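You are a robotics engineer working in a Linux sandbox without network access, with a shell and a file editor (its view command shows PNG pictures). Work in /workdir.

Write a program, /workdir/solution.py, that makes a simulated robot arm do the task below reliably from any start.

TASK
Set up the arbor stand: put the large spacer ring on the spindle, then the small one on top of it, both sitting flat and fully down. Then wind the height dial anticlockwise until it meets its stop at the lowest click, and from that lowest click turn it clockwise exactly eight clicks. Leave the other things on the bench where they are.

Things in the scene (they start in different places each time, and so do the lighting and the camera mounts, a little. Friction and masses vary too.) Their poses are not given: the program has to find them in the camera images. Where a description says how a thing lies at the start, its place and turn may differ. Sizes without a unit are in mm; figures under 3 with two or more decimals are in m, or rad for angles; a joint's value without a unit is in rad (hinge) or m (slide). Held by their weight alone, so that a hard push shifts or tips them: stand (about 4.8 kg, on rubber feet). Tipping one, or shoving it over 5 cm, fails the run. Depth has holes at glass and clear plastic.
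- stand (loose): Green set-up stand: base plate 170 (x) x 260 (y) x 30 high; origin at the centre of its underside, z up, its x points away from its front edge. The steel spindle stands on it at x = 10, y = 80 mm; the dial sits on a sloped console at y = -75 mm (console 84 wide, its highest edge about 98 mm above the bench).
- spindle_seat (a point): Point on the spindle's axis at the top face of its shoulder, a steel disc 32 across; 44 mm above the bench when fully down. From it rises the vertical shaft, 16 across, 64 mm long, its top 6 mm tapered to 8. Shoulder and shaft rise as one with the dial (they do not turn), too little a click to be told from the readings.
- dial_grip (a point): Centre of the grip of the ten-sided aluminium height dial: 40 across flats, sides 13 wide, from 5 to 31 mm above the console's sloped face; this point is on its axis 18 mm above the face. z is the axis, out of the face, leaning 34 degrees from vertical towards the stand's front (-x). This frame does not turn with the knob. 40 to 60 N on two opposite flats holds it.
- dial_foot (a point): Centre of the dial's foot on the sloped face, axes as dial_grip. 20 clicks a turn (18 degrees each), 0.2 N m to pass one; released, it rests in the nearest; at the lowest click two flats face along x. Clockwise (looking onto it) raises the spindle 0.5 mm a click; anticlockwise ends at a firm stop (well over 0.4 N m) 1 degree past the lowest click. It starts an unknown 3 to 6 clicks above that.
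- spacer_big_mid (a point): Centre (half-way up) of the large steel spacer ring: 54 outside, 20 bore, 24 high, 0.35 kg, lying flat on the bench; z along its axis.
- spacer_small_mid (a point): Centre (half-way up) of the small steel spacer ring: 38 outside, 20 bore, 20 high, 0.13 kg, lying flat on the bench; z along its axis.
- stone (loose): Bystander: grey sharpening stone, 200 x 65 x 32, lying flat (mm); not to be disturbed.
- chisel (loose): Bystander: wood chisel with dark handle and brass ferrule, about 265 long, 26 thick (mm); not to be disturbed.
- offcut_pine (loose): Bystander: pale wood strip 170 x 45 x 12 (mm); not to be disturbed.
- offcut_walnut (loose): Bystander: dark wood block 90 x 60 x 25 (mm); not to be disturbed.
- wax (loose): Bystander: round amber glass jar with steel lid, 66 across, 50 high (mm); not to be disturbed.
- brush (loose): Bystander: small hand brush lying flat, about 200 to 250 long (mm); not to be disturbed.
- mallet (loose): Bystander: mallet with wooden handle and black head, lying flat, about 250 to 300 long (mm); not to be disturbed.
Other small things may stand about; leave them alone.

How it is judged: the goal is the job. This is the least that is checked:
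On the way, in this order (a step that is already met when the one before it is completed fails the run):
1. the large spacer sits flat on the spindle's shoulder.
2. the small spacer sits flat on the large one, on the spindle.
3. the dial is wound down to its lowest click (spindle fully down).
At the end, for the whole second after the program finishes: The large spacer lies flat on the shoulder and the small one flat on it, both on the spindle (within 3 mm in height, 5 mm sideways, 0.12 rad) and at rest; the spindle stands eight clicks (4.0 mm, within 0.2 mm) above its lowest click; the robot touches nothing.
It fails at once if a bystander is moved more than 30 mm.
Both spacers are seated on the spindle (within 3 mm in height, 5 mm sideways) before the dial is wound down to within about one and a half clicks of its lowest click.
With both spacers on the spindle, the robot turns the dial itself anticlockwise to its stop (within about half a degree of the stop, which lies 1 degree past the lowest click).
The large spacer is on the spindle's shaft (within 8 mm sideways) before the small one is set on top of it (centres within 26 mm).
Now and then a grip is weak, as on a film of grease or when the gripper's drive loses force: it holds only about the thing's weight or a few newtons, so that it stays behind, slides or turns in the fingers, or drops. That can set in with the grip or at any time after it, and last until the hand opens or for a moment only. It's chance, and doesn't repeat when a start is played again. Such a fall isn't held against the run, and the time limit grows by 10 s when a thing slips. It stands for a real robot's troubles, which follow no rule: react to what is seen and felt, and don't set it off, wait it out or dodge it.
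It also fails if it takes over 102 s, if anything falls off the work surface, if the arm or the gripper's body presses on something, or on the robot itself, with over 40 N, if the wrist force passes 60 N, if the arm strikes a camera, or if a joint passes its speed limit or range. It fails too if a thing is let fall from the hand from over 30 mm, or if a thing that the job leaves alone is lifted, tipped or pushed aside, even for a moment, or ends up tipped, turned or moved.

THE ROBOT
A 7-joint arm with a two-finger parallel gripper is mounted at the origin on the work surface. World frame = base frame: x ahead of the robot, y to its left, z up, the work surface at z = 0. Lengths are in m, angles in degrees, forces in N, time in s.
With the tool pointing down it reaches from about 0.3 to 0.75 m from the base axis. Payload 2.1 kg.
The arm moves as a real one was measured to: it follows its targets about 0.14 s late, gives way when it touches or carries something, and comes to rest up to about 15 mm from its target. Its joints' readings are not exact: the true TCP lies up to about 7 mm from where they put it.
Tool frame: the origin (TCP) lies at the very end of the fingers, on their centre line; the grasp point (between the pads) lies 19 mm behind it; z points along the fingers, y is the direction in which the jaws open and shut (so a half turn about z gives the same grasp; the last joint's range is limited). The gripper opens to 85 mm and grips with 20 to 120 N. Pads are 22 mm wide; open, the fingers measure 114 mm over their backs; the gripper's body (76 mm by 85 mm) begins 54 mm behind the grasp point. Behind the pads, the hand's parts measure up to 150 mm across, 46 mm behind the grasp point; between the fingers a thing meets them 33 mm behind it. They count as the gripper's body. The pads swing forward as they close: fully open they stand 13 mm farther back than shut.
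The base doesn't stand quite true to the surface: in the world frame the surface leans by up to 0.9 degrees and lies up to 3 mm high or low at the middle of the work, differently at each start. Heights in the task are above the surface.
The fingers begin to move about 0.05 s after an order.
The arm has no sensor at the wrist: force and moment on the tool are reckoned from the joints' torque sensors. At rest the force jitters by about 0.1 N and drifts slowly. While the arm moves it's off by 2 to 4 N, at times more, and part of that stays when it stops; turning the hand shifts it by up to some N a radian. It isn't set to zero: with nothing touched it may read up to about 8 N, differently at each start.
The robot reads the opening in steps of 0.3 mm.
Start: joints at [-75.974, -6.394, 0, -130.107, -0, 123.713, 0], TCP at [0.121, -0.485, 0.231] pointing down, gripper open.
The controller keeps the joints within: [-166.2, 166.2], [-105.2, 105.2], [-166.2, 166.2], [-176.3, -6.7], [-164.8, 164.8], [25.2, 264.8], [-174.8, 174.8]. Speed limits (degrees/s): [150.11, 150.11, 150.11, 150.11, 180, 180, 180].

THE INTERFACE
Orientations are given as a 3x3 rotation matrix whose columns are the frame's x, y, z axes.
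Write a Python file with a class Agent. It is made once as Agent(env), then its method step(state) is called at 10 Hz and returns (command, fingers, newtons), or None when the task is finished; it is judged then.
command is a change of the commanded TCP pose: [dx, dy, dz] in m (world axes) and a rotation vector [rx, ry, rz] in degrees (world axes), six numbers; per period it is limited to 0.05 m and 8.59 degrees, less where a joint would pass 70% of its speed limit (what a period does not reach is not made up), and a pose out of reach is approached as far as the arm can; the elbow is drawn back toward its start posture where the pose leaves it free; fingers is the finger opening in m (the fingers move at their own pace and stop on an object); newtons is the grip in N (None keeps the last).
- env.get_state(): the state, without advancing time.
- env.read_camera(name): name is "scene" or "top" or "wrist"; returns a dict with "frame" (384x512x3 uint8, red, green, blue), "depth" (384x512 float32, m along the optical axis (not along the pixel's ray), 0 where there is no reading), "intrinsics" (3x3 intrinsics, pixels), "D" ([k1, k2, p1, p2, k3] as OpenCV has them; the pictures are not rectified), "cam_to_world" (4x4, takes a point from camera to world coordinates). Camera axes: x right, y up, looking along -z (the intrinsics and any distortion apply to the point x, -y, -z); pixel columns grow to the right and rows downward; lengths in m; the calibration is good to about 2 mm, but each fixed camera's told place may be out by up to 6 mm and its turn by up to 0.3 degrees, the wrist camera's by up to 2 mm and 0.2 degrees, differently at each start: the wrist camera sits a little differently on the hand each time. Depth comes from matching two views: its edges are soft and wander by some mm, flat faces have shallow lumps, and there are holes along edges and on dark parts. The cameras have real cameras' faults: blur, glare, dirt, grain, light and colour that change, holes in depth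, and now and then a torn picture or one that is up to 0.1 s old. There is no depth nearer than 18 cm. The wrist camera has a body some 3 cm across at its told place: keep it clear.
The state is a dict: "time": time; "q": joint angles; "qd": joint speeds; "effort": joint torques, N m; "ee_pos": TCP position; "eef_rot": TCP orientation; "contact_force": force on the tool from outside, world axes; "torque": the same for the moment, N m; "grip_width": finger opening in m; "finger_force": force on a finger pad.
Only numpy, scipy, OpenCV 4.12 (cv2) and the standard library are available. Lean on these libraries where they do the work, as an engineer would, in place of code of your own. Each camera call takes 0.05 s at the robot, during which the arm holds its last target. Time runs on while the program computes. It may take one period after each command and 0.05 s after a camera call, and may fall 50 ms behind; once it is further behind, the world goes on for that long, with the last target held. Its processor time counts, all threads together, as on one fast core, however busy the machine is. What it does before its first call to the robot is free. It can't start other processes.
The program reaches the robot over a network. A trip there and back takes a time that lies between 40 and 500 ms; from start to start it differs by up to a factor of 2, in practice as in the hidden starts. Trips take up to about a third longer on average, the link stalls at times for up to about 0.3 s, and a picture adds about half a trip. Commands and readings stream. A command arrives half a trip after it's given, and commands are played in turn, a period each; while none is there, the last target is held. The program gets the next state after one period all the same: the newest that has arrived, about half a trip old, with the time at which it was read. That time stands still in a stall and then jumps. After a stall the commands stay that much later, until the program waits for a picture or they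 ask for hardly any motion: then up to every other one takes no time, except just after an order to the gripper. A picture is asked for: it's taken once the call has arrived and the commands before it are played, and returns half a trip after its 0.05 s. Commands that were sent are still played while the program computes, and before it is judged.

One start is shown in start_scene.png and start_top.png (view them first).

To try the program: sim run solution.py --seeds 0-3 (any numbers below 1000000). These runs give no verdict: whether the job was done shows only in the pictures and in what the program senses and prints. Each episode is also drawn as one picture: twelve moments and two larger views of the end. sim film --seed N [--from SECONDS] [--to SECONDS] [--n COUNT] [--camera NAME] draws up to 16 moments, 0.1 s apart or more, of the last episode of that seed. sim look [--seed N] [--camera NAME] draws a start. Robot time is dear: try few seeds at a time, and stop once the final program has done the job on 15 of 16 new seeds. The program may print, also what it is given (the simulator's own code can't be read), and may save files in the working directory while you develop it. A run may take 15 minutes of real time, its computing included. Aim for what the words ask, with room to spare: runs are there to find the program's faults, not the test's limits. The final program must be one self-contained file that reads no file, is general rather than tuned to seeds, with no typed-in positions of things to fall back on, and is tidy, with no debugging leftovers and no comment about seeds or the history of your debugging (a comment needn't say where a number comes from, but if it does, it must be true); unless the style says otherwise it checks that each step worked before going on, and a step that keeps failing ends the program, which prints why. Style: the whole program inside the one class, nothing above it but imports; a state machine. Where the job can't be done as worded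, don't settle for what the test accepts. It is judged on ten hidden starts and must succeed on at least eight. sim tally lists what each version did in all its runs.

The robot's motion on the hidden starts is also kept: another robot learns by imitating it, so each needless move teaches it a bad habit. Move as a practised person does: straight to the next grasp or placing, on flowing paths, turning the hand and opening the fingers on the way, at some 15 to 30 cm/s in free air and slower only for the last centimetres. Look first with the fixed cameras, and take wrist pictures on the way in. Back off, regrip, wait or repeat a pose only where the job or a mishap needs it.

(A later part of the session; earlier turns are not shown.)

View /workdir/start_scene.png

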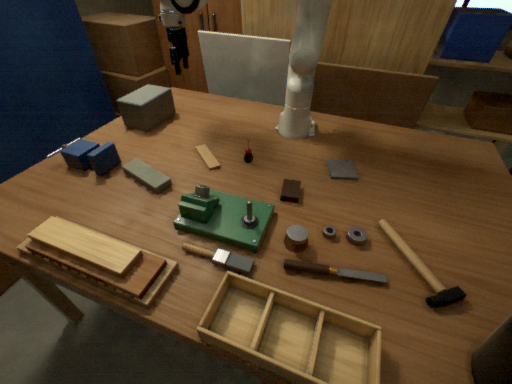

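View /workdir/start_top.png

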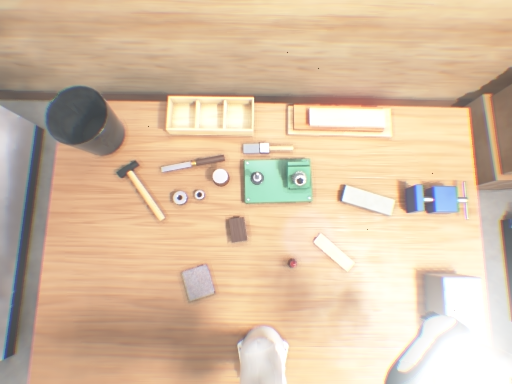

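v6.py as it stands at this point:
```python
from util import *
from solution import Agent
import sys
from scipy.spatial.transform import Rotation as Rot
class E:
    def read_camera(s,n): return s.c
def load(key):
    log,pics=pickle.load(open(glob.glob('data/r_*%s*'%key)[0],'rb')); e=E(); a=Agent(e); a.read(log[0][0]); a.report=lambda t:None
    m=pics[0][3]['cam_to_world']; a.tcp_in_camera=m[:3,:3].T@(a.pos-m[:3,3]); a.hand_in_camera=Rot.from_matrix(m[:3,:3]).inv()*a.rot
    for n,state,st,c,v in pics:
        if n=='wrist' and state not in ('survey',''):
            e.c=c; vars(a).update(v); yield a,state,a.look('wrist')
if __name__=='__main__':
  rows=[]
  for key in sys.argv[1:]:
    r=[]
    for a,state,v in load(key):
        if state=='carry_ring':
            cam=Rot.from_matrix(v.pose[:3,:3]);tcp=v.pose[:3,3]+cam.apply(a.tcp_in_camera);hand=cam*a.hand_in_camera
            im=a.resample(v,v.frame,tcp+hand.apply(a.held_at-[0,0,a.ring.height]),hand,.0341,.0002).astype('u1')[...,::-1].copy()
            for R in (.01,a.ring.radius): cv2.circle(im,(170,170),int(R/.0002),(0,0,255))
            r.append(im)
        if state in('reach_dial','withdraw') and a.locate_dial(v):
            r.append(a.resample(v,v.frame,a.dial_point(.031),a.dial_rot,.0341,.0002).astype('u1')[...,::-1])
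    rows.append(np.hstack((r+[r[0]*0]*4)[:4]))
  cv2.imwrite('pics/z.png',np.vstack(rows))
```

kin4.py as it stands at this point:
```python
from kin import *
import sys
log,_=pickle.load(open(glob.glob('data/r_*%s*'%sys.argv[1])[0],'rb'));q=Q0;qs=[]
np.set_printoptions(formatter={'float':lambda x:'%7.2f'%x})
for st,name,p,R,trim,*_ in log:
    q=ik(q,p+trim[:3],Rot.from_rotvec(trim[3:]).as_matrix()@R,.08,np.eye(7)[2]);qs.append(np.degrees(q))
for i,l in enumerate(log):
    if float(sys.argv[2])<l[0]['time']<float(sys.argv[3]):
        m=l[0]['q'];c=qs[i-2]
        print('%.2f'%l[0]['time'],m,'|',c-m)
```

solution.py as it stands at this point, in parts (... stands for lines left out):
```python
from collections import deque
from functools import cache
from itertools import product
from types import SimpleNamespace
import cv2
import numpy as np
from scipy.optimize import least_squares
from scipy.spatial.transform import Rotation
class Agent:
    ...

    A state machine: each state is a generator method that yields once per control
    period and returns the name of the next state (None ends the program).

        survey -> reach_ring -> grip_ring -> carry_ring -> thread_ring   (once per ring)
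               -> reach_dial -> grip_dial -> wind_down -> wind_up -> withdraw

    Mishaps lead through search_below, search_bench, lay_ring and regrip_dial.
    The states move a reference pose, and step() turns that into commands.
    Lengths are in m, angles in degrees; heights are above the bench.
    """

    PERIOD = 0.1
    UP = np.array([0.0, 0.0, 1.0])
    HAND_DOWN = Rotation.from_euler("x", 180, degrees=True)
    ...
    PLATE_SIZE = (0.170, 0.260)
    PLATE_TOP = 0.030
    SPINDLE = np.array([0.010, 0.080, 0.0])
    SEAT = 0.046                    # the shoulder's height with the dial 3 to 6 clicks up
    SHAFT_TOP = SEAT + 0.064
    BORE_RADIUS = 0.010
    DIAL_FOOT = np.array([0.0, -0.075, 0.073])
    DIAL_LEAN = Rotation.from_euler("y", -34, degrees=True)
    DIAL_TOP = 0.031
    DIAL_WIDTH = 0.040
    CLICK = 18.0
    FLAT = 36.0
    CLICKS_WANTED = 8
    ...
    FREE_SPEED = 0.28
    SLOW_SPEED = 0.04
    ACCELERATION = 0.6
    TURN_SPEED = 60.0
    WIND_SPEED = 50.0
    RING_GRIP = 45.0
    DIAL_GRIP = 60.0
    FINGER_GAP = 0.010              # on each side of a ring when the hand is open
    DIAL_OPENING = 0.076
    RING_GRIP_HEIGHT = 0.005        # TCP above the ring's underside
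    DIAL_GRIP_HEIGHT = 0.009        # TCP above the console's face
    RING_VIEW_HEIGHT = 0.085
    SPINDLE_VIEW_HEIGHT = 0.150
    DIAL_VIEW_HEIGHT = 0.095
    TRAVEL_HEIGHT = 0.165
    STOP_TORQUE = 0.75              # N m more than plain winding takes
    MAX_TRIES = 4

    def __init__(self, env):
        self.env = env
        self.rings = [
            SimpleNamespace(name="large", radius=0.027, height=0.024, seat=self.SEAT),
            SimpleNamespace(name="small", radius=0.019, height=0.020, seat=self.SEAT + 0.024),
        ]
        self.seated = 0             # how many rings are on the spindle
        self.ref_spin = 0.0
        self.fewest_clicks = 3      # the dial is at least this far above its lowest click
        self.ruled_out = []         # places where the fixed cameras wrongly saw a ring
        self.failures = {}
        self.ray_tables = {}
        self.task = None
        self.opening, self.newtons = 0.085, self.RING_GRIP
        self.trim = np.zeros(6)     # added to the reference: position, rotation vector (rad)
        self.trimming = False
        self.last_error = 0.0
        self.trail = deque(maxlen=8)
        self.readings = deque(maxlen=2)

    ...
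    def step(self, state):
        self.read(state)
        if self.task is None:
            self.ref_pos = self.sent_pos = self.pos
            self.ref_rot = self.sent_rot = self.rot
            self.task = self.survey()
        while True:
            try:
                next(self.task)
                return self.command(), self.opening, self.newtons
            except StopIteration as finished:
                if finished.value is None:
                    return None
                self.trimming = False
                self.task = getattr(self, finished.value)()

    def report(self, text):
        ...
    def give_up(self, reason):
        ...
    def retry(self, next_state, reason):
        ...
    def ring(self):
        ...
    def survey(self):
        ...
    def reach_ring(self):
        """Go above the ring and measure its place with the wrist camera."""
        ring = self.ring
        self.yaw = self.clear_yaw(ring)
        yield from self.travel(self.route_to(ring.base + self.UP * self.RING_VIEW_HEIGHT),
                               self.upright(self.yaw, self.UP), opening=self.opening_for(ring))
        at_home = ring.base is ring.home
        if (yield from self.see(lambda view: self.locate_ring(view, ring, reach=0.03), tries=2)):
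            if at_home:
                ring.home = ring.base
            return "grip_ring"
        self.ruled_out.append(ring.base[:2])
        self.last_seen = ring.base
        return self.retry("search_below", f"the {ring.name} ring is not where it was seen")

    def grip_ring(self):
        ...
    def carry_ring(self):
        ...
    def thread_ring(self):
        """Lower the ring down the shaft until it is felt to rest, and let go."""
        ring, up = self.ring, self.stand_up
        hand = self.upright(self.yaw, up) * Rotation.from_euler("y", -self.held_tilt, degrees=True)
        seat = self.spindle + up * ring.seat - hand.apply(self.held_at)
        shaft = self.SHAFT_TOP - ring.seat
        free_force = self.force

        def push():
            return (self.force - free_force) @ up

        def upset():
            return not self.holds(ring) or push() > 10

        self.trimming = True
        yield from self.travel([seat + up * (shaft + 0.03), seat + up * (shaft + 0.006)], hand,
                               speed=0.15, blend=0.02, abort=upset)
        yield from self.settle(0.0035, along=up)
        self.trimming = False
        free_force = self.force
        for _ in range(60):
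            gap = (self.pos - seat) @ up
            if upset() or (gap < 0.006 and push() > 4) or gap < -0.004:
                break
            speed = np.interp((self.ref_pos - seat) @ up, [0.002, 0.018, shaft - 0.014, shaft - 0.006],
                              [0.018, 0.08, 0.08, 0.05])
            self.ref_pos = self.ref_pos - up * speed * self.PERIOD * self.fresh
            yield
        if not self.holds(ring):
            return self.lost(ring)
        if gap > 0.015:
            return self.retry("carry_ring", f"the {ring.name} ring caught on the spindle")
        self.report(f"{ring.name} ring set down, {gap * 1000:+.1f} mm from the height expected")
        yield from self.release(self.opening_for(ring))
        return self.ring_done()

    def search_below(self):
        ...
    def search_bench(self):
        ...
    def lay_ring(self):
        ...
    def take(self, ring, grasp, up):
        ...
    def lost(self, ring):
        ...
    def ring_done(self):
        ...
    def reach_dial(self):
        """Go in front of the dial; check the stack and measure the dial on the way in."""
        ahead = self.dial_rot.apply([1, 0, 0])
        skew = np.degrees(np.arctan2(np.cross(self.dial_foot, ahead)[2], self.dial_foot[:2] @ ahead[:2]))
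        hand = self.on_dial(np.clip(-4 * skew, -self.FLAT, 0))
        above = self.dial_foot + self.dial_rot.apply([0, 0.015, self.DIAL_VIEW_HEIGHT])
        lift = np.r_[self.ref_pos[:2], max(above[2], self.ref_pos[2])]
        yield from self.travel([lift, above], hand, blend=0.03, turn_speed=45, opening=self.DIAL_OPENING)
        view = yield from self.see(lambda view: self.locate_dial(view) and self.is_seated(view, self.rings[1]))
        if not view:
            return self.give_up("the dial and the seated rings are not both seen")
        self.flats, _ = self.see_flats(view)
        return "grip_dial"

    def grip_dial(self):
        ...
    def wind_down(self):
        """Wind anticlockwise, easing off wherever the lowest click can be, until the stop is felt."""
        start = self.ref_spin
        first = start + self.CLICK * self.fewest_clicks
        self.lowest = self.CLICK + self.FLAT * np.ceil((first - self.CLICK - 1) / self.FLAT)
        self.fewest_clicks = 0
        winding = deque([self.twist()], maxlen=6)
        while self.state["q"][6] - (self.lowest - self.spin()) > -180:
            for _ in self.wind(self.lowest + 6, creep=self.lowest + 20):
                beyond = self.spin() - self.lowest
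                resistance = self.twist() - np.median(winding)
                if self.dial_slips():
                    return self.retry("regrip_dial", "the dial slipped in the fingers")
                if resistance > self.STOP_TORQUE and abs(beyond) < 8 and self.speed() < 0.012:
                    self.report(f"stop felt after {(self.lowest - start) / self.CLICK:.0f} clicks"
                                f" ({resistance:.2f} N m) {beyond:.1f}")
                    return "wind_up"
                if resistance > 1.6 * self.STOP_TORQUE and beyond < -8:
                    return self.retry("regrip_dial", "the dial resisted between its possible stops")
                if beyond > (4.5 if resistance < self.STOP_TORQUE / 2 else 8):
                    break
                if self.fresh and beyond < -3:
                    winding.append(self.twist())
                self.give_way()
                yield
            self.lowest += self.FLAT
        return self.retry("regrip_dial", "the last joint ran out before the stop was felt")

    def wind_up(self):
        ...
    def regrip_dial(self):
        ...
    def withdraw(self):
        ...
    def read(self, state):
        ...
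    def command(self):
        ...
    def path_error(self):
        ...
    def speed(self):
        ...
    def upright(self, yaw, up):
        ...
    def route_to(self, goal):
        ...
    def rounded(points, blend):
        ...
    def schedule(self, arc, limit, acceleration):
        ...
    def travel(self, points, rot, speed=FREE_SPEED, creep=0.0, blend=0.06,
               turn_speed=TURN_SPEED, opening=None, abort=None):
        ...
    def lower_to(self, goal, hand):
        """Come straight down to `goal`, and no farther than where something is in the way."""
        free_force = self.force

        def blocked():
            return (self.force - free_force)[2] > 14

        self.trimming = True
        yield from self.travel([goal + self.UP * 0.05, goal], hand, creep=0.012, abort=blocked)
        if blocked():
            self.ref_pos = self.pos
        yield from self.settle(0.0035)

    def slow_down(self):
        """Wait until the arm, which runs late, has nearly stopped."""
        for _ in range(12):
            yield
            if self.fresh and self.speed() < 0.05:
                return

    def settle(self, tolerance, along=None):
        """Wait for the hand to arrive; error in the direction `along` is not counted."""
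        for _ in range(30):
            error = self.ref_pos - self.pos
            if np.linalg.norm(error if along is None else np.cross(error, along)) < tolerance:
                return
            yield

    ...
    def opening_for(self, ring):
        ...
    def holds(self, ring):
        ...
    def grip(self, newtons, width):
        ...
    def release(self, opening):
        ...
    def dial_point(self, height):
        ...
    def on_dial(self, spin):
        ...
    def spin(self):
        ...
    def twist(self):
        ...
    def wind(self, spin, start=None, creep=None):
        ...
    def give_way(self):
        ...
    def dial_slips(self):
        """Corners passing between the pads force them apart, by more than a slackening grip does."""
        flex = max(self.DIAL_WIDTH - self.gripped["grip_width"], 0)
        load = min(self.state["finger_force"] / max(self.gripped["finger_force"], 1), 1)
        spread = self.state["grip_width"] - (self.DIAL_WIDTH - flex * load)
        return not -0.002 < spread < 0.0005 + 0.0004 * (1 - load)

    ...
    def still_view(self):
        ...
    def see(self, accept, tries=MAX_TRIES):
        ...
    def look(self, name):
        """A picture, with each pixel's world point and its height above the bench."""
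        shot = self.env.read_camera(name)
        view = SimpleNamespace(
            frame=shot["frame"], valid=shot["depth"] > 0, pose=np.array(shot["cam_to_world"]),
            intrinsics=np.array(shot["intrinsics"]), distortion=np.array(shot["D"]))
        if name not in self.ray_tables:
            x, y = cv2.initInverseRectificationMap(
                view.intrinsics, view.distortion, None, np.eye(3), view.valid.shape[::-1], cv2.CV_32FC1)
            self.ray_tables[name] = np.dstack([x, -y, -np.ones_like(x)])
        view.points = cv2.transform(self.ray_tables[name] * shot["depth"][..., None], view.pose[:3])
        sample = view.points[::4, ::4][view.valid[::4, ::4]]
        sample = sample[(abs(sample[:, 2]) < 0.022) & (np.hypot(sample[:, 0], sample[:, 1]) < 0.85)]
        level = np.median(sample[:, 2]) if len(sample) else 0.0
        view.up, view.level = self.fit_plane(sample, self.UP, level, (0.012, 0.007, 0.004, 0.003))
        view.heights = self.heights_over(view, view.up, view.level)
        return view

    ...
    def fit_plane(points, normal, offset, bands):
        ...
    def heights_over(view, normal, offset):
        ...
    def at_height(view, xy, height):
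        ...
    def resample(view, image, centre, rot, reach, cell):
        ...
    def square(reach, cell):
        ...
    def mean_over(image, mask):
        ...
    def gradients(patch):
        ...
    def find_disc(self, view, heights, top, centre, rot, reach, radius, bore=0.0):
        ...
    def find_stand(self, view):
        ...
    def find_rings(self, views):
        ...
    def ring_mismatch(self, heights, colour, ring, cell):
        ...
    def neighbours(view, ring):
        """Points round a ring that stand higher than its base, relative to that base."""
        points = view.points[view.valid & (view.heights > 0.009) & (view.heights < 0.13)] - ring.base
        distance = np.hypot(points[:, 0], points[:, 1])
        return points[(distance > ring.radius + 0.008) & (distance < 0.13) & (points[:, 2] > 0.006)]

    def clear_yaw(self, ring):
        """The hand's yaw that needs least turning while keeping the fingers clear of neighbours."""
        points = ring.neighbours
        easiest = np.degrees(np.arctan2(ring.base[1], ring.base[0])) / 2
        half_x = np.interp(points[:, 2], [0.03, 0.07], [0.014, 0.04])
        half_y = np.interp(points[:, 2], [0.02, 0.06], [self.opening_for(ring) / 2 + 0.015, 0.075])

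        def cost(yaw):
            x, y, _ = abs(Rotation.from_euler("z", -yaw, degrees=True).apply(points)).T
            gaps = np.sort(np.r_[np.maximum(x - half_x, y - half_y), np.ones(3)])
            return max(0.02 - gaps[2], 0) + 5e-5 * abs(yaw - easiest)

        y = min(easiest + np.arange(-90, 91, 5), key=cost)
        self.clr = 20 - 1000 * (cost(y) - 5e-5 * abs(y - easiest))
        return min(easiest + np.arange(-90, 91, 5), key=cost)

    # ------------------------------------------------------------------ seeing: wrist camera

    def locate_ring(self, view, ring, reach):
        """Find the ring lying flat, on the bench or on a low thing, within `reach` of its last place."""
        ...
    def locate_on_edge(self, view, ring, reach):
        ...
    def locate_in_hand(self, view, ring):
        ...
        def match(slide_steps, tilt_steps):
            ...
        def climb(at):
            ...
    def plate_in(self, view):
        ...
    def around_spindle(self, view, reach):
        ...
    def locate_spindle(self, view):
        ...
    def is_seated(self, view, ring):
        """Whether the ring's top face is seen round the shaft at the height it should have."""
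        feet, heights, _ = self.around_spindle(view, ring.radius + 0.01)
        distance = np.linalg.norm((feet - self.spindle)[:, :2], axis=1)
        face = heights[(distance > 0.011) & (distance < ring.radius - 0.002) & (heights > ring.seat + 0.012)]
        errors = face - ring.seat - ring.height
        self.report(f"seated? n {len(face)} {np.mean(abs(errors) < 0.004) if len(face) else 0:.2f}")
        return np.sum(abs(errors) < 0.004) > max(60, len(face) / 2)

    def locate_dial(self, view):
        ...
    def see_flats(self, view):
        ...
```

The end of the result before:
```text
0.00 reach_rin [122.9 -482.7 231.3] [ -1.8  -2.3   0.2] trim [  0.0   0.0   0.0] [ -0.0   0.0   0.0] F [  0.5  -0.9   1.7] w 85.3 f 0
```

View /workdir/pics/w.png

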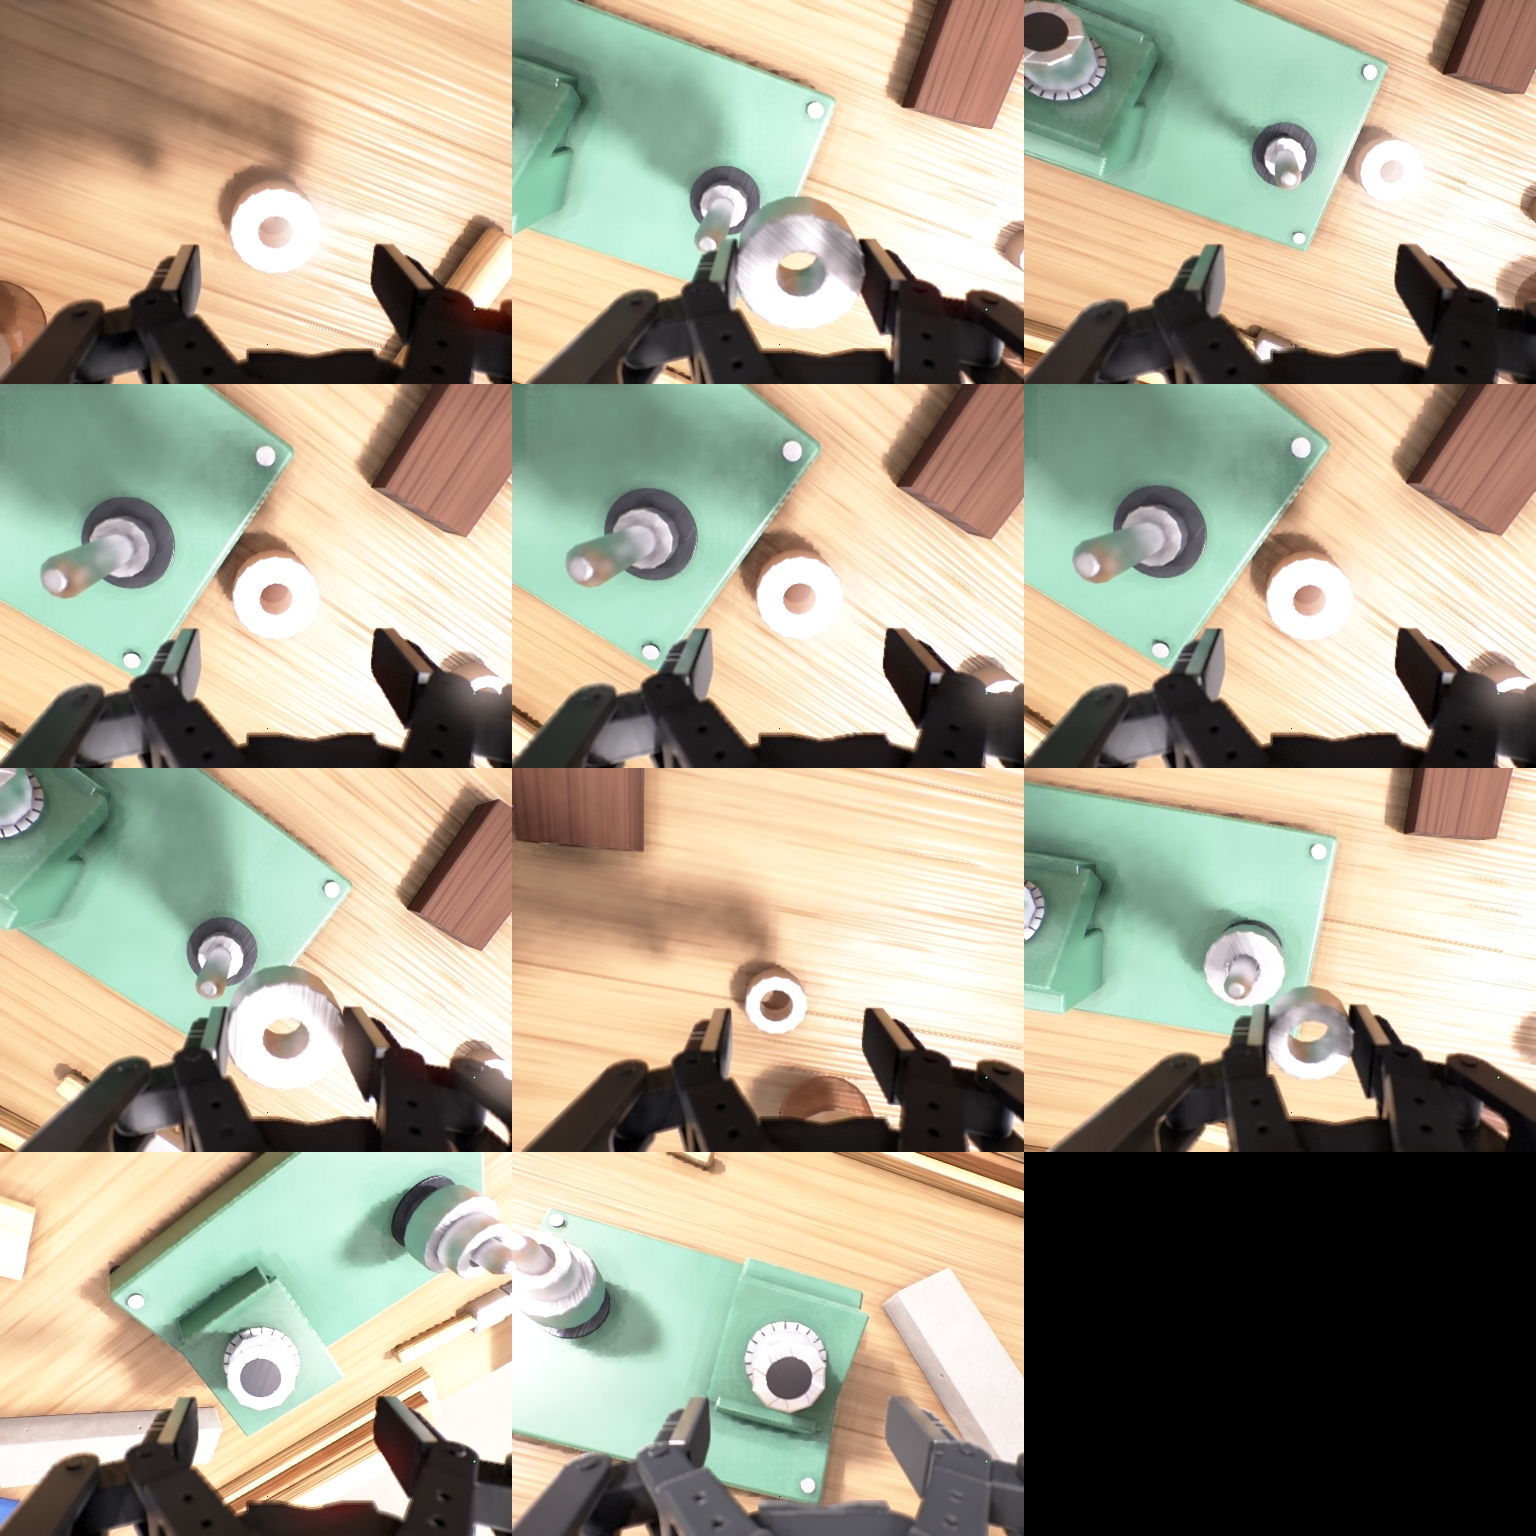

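```bash
cd /workdir; python3 - <<'E'
s=open('solution.py').read()
def rep(a,b):
    global s
    assert s.count(a)==1,a
    s=s.replace(a,b)
rep('''        points = view.points[view.valid & (view.heights > 0.009) & (view.heights < 0.13)] - ring.base
''','''        # Depth is smeared along the rim of a large hole, such as the fingers make in the wrist picture.
        trusted = view.valid
        if view.camera == "wrist":
            holes = cv2.morphologyEx((~view.valid).astype(np.uint8), cv2.MORPH_OPEN, np.ones((5, 5)))
            trusted = trusted & (cv2.dilate(holes, np.ones((15, 15))) == 0)
        points = view.points[trusted & (view.heights > 0.009) & (view.heights < 0.13)] - ring.base
''')
rep('''            frame=shot["frame"], valid''','''            camera=name, frame=shot["frame"], valid''')
rep('''            gaps = np.sort(np.r_[np.maximum(x - half_x, y - half_y), np.ones(3)])
            return max(0.02 - gaps[2], 0) + 5e-5 * abs(yaw - easiest)
''','''            lack = np.sort(np.r_[np.zeros(3), np.maximum(0.02 - np.maximum(x - half_x, y - half_y), 0)])
            return lack[-3] + 0.02 * np.mean(lack > 0.02) + 5e-5 * abs(yaw - easiest)
''')
rep('''        y = min(easiest + np.arange(-90, 91, 5), key=cost)
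        self.clr = 20 - 1000 * (cost(y) - 5e-5 * abs(y - easiest))
''','''        self.clr = [(round(y), round(1000 * cost(y))) for y in easiest + np.arange(-90, 91, 15)]
''')
rep('''            return (self.force - free_force)[2] > 14
''','''            return (self.force - free_force)[2] > 12
''')
rep('''        if blocked():
            self.ref_pos = self.pos
        yield from self.settle(0.0035)
''','''        yield from self.settle(0.0035, abort=blocked)
        if blocked():
            self.ref_pos = self.pos
''')
rep('''    def settle(self, tolerance, along=None):''','''    def settle(self, tolerance, along=None, abort=None):''')
rep('''        for _ in range(30):
            error = self.ref_pos - self.pos
            if np.linalg.norm(error if along is None else np.cross(error, along)) < tolerance:
''','''        for _ in range(25):
            error = self.ref_pos - self.pos
            if along is not None:
                error = np.cross(error, along)
            if np.linalg.norm(error) < tolerance or (abort and abort()):
''')
rep("yield from self.settle(0.0035, along=up)","yield from self.settle(0.0035, along=up, abort=upset)")
rep('''        self.trimming = False
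        free_force = self.force
        for _ in range(60):''','''        self.trimming = False
        if not upset():
            free_force = self.force
        for _ in range(60):''')
rep('''            if at_home:
                ring.home = ring.base
''','''            if at_home:
                # Most of the height correction is the fixed camera's error, so it applies to the rest too.
                rise = self.UP * (ring.base - ring.home)[2]
                ring.home = ring.base
                if ring is self.rings[0]:
                    self.spindle, self.dial_foot = self.spindle + rise, self.dial_foot + rise
                    self.rings[1].home = self.rings[1].base = self.rings[1].base + rise
''')
rep('''self.dial_rot.apply([0, 0.015, self.DIAL_VIEW_HEIGHT])''','''self.dial_rot.apply([0, 0.025, self.DIAL_VIEW_HEIGHT])''')
rep('''        view = yield from self.see(lambda view: self.locate_dial(view) and self.is_seated(view, self.rings[1]))
        if not view:
            return self.give_up("the dial and the seated rings are not both seen")
''','''        view = yield from self.see(self.locate_dial)
        if not view:
            return self.give_up("cannot see the dial")
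        if not self.is_seated(view, self.rings[-1]):
            self.seated -= 1
            self.last_seen = self.spindle
            return self.retry("search_below", "the small ring is not seen on the large one")
''')
rep('''        """Whether the ring's top face is seen round the shaft at the height it should have."""
''','''        """Whether the ring's top face is, or has been, seen round the shaft at the height it should have."""
''')
rep('''        return np.sum(abs(errors) < 0.004) > max(60, len(face) / 2)
''','''        ring.seen_seated |= np.sum(abs(errors) < 0.004) > max(60, len(face) / 2)
        return ring.seen_seated
''')
rep('seat=self.SEAT),','seat=self.SEAT, seen_seated=False),')
rep('seat=self.SEAT + 0.024),','seat=self.SEAT + 0.024, seen_seated=False),')
rep('''                    return "wind_up"
''','''                    self.lowest += (beyond - self.STOP_OVERTRAVEL) / 2
                    return "wind_up"
''')
rep('''    MAX_TRIES = 4
''','''    STOP_OVERTRAVEL = 2.7           # of the hand past the lowest click: 1 degree, and the pads' give
    MAX_TRIES = 4
''')
rep('''        flex = max(self.DIAL_WIDTH - self.gripped["grip_width"], 0)
''','''        if 0.0375 < self.state["grip_width"] < self.gripped["grip_width"]:
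            self.gripped = {**self.gripped, "grip_width": self.state["grip_width"]}
        flex = max(self.DIAL_WIDTH - self.gripped["grip_width"], 0)
''')
open('solution.py','w').write(s)
t=open('tail.py').read()
t+='''    def carry_ring(s):
        if s.case and s.case[0] == 'edge' and s.seated == s.case[1]:
            s.case = None; r = s.ring
            hand = s.upright(-20, s.UP) * Rotation.from_euler('y', -76, degrees=True)
            p = np.r_[.31, .40, r.base[2] + r.radius + .008]
            yield from s.travel(s.route_to(p + s.UP * .07), hand)
            yield from s.lower_to(p - hand.apply(s.held_at - [0, 0, r.height / 2]), hand)
            yield from s.release(s.opening_for(r)); s.trimming = False
            s.last_seen = s.pos; print('FORCED edge')
            return 'search_below'
        return (yield from Base.carry_ring(s))
'''
open('tail.py','w').write(t)
E
cat > o4.py <<'E'
from v6 import *
for key in sys.argv[1:]:
    log,pics=pickle.load(open(glob.glob('data/r_*%s*'%key)[0],'rb'))
    for a,state,v in load(key):
        if state=='search_below':
            a.env.c=pics[1][3]; ov=a.look('top'); r=a.ring; r.base=v.pose[:3,3]+[.07,0,0]
            if a.locate_ring(v,r,.2):
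                r.neighbours=np.vstack([a.neighbours(v,r),a.neighbours(ov,r)]); print(key,round(a.clear_yaw(r)),a.clr)
E
python3 o4.py 8355 8354 8353 8352 7344 29888 29891
```

```text
8355 91 [(-89, 10), (-74, 20), (-59, 25), (-44, 32), (-29, 35), (-14, 35), (1, 35), (16, 35), (31, 33), (46, 31), (61, 25), (76, 17), (91, 10)]
8354 82 [(-83, 19), (-68, 20), (-53, 28), (-38, 33), (-23, 33), (-8, 28), (7, 31), (22, 30), (37, 27), (52, 20), (67, 17), (82, 13), (97, 19)]
8353 4 [(-86, 5), (-71, 4), (-56, 3), (-41, 2), (-26, 2), (-11, 1), (4, 0), (19, 1), (34, 2), (49, 2), (64, 3), (79, 4), (94, 5)]
8352 47 [(-83, 46), (-68, 45), (-53, 43), (-38, 39), (-23, 36), (-8, 35), (7, 31), (22, 29), (37, 22), (52, 19), (67, 27), (82, 41), (97, 46)]
7344 76 [(-84, 15), (-69, 24), (-54, 28), (-39, 34), (-24, 32), (-9, 32), (6, 31), (21, 33), (36, 24), (51, 18), (66, 12), (81, 9), (96, 15)]
29888 -65 [(-85, 15), (-70, 9), (-55, 17), (-40, 25), (-25, 28), (-10, 29), (5, 42), (20, 44), (35, 44), (50, 47), (65, 36), (80, 23), (95, 15)]
29891 87 [(-78, 5), (-63, 6), (-48, 11), (-33, 24), (-18, 34), (-3, 36), (12, 36), (27, 36), (42, 30), (57, 16), (72, 8), (87, 4), (102, 5)]
```

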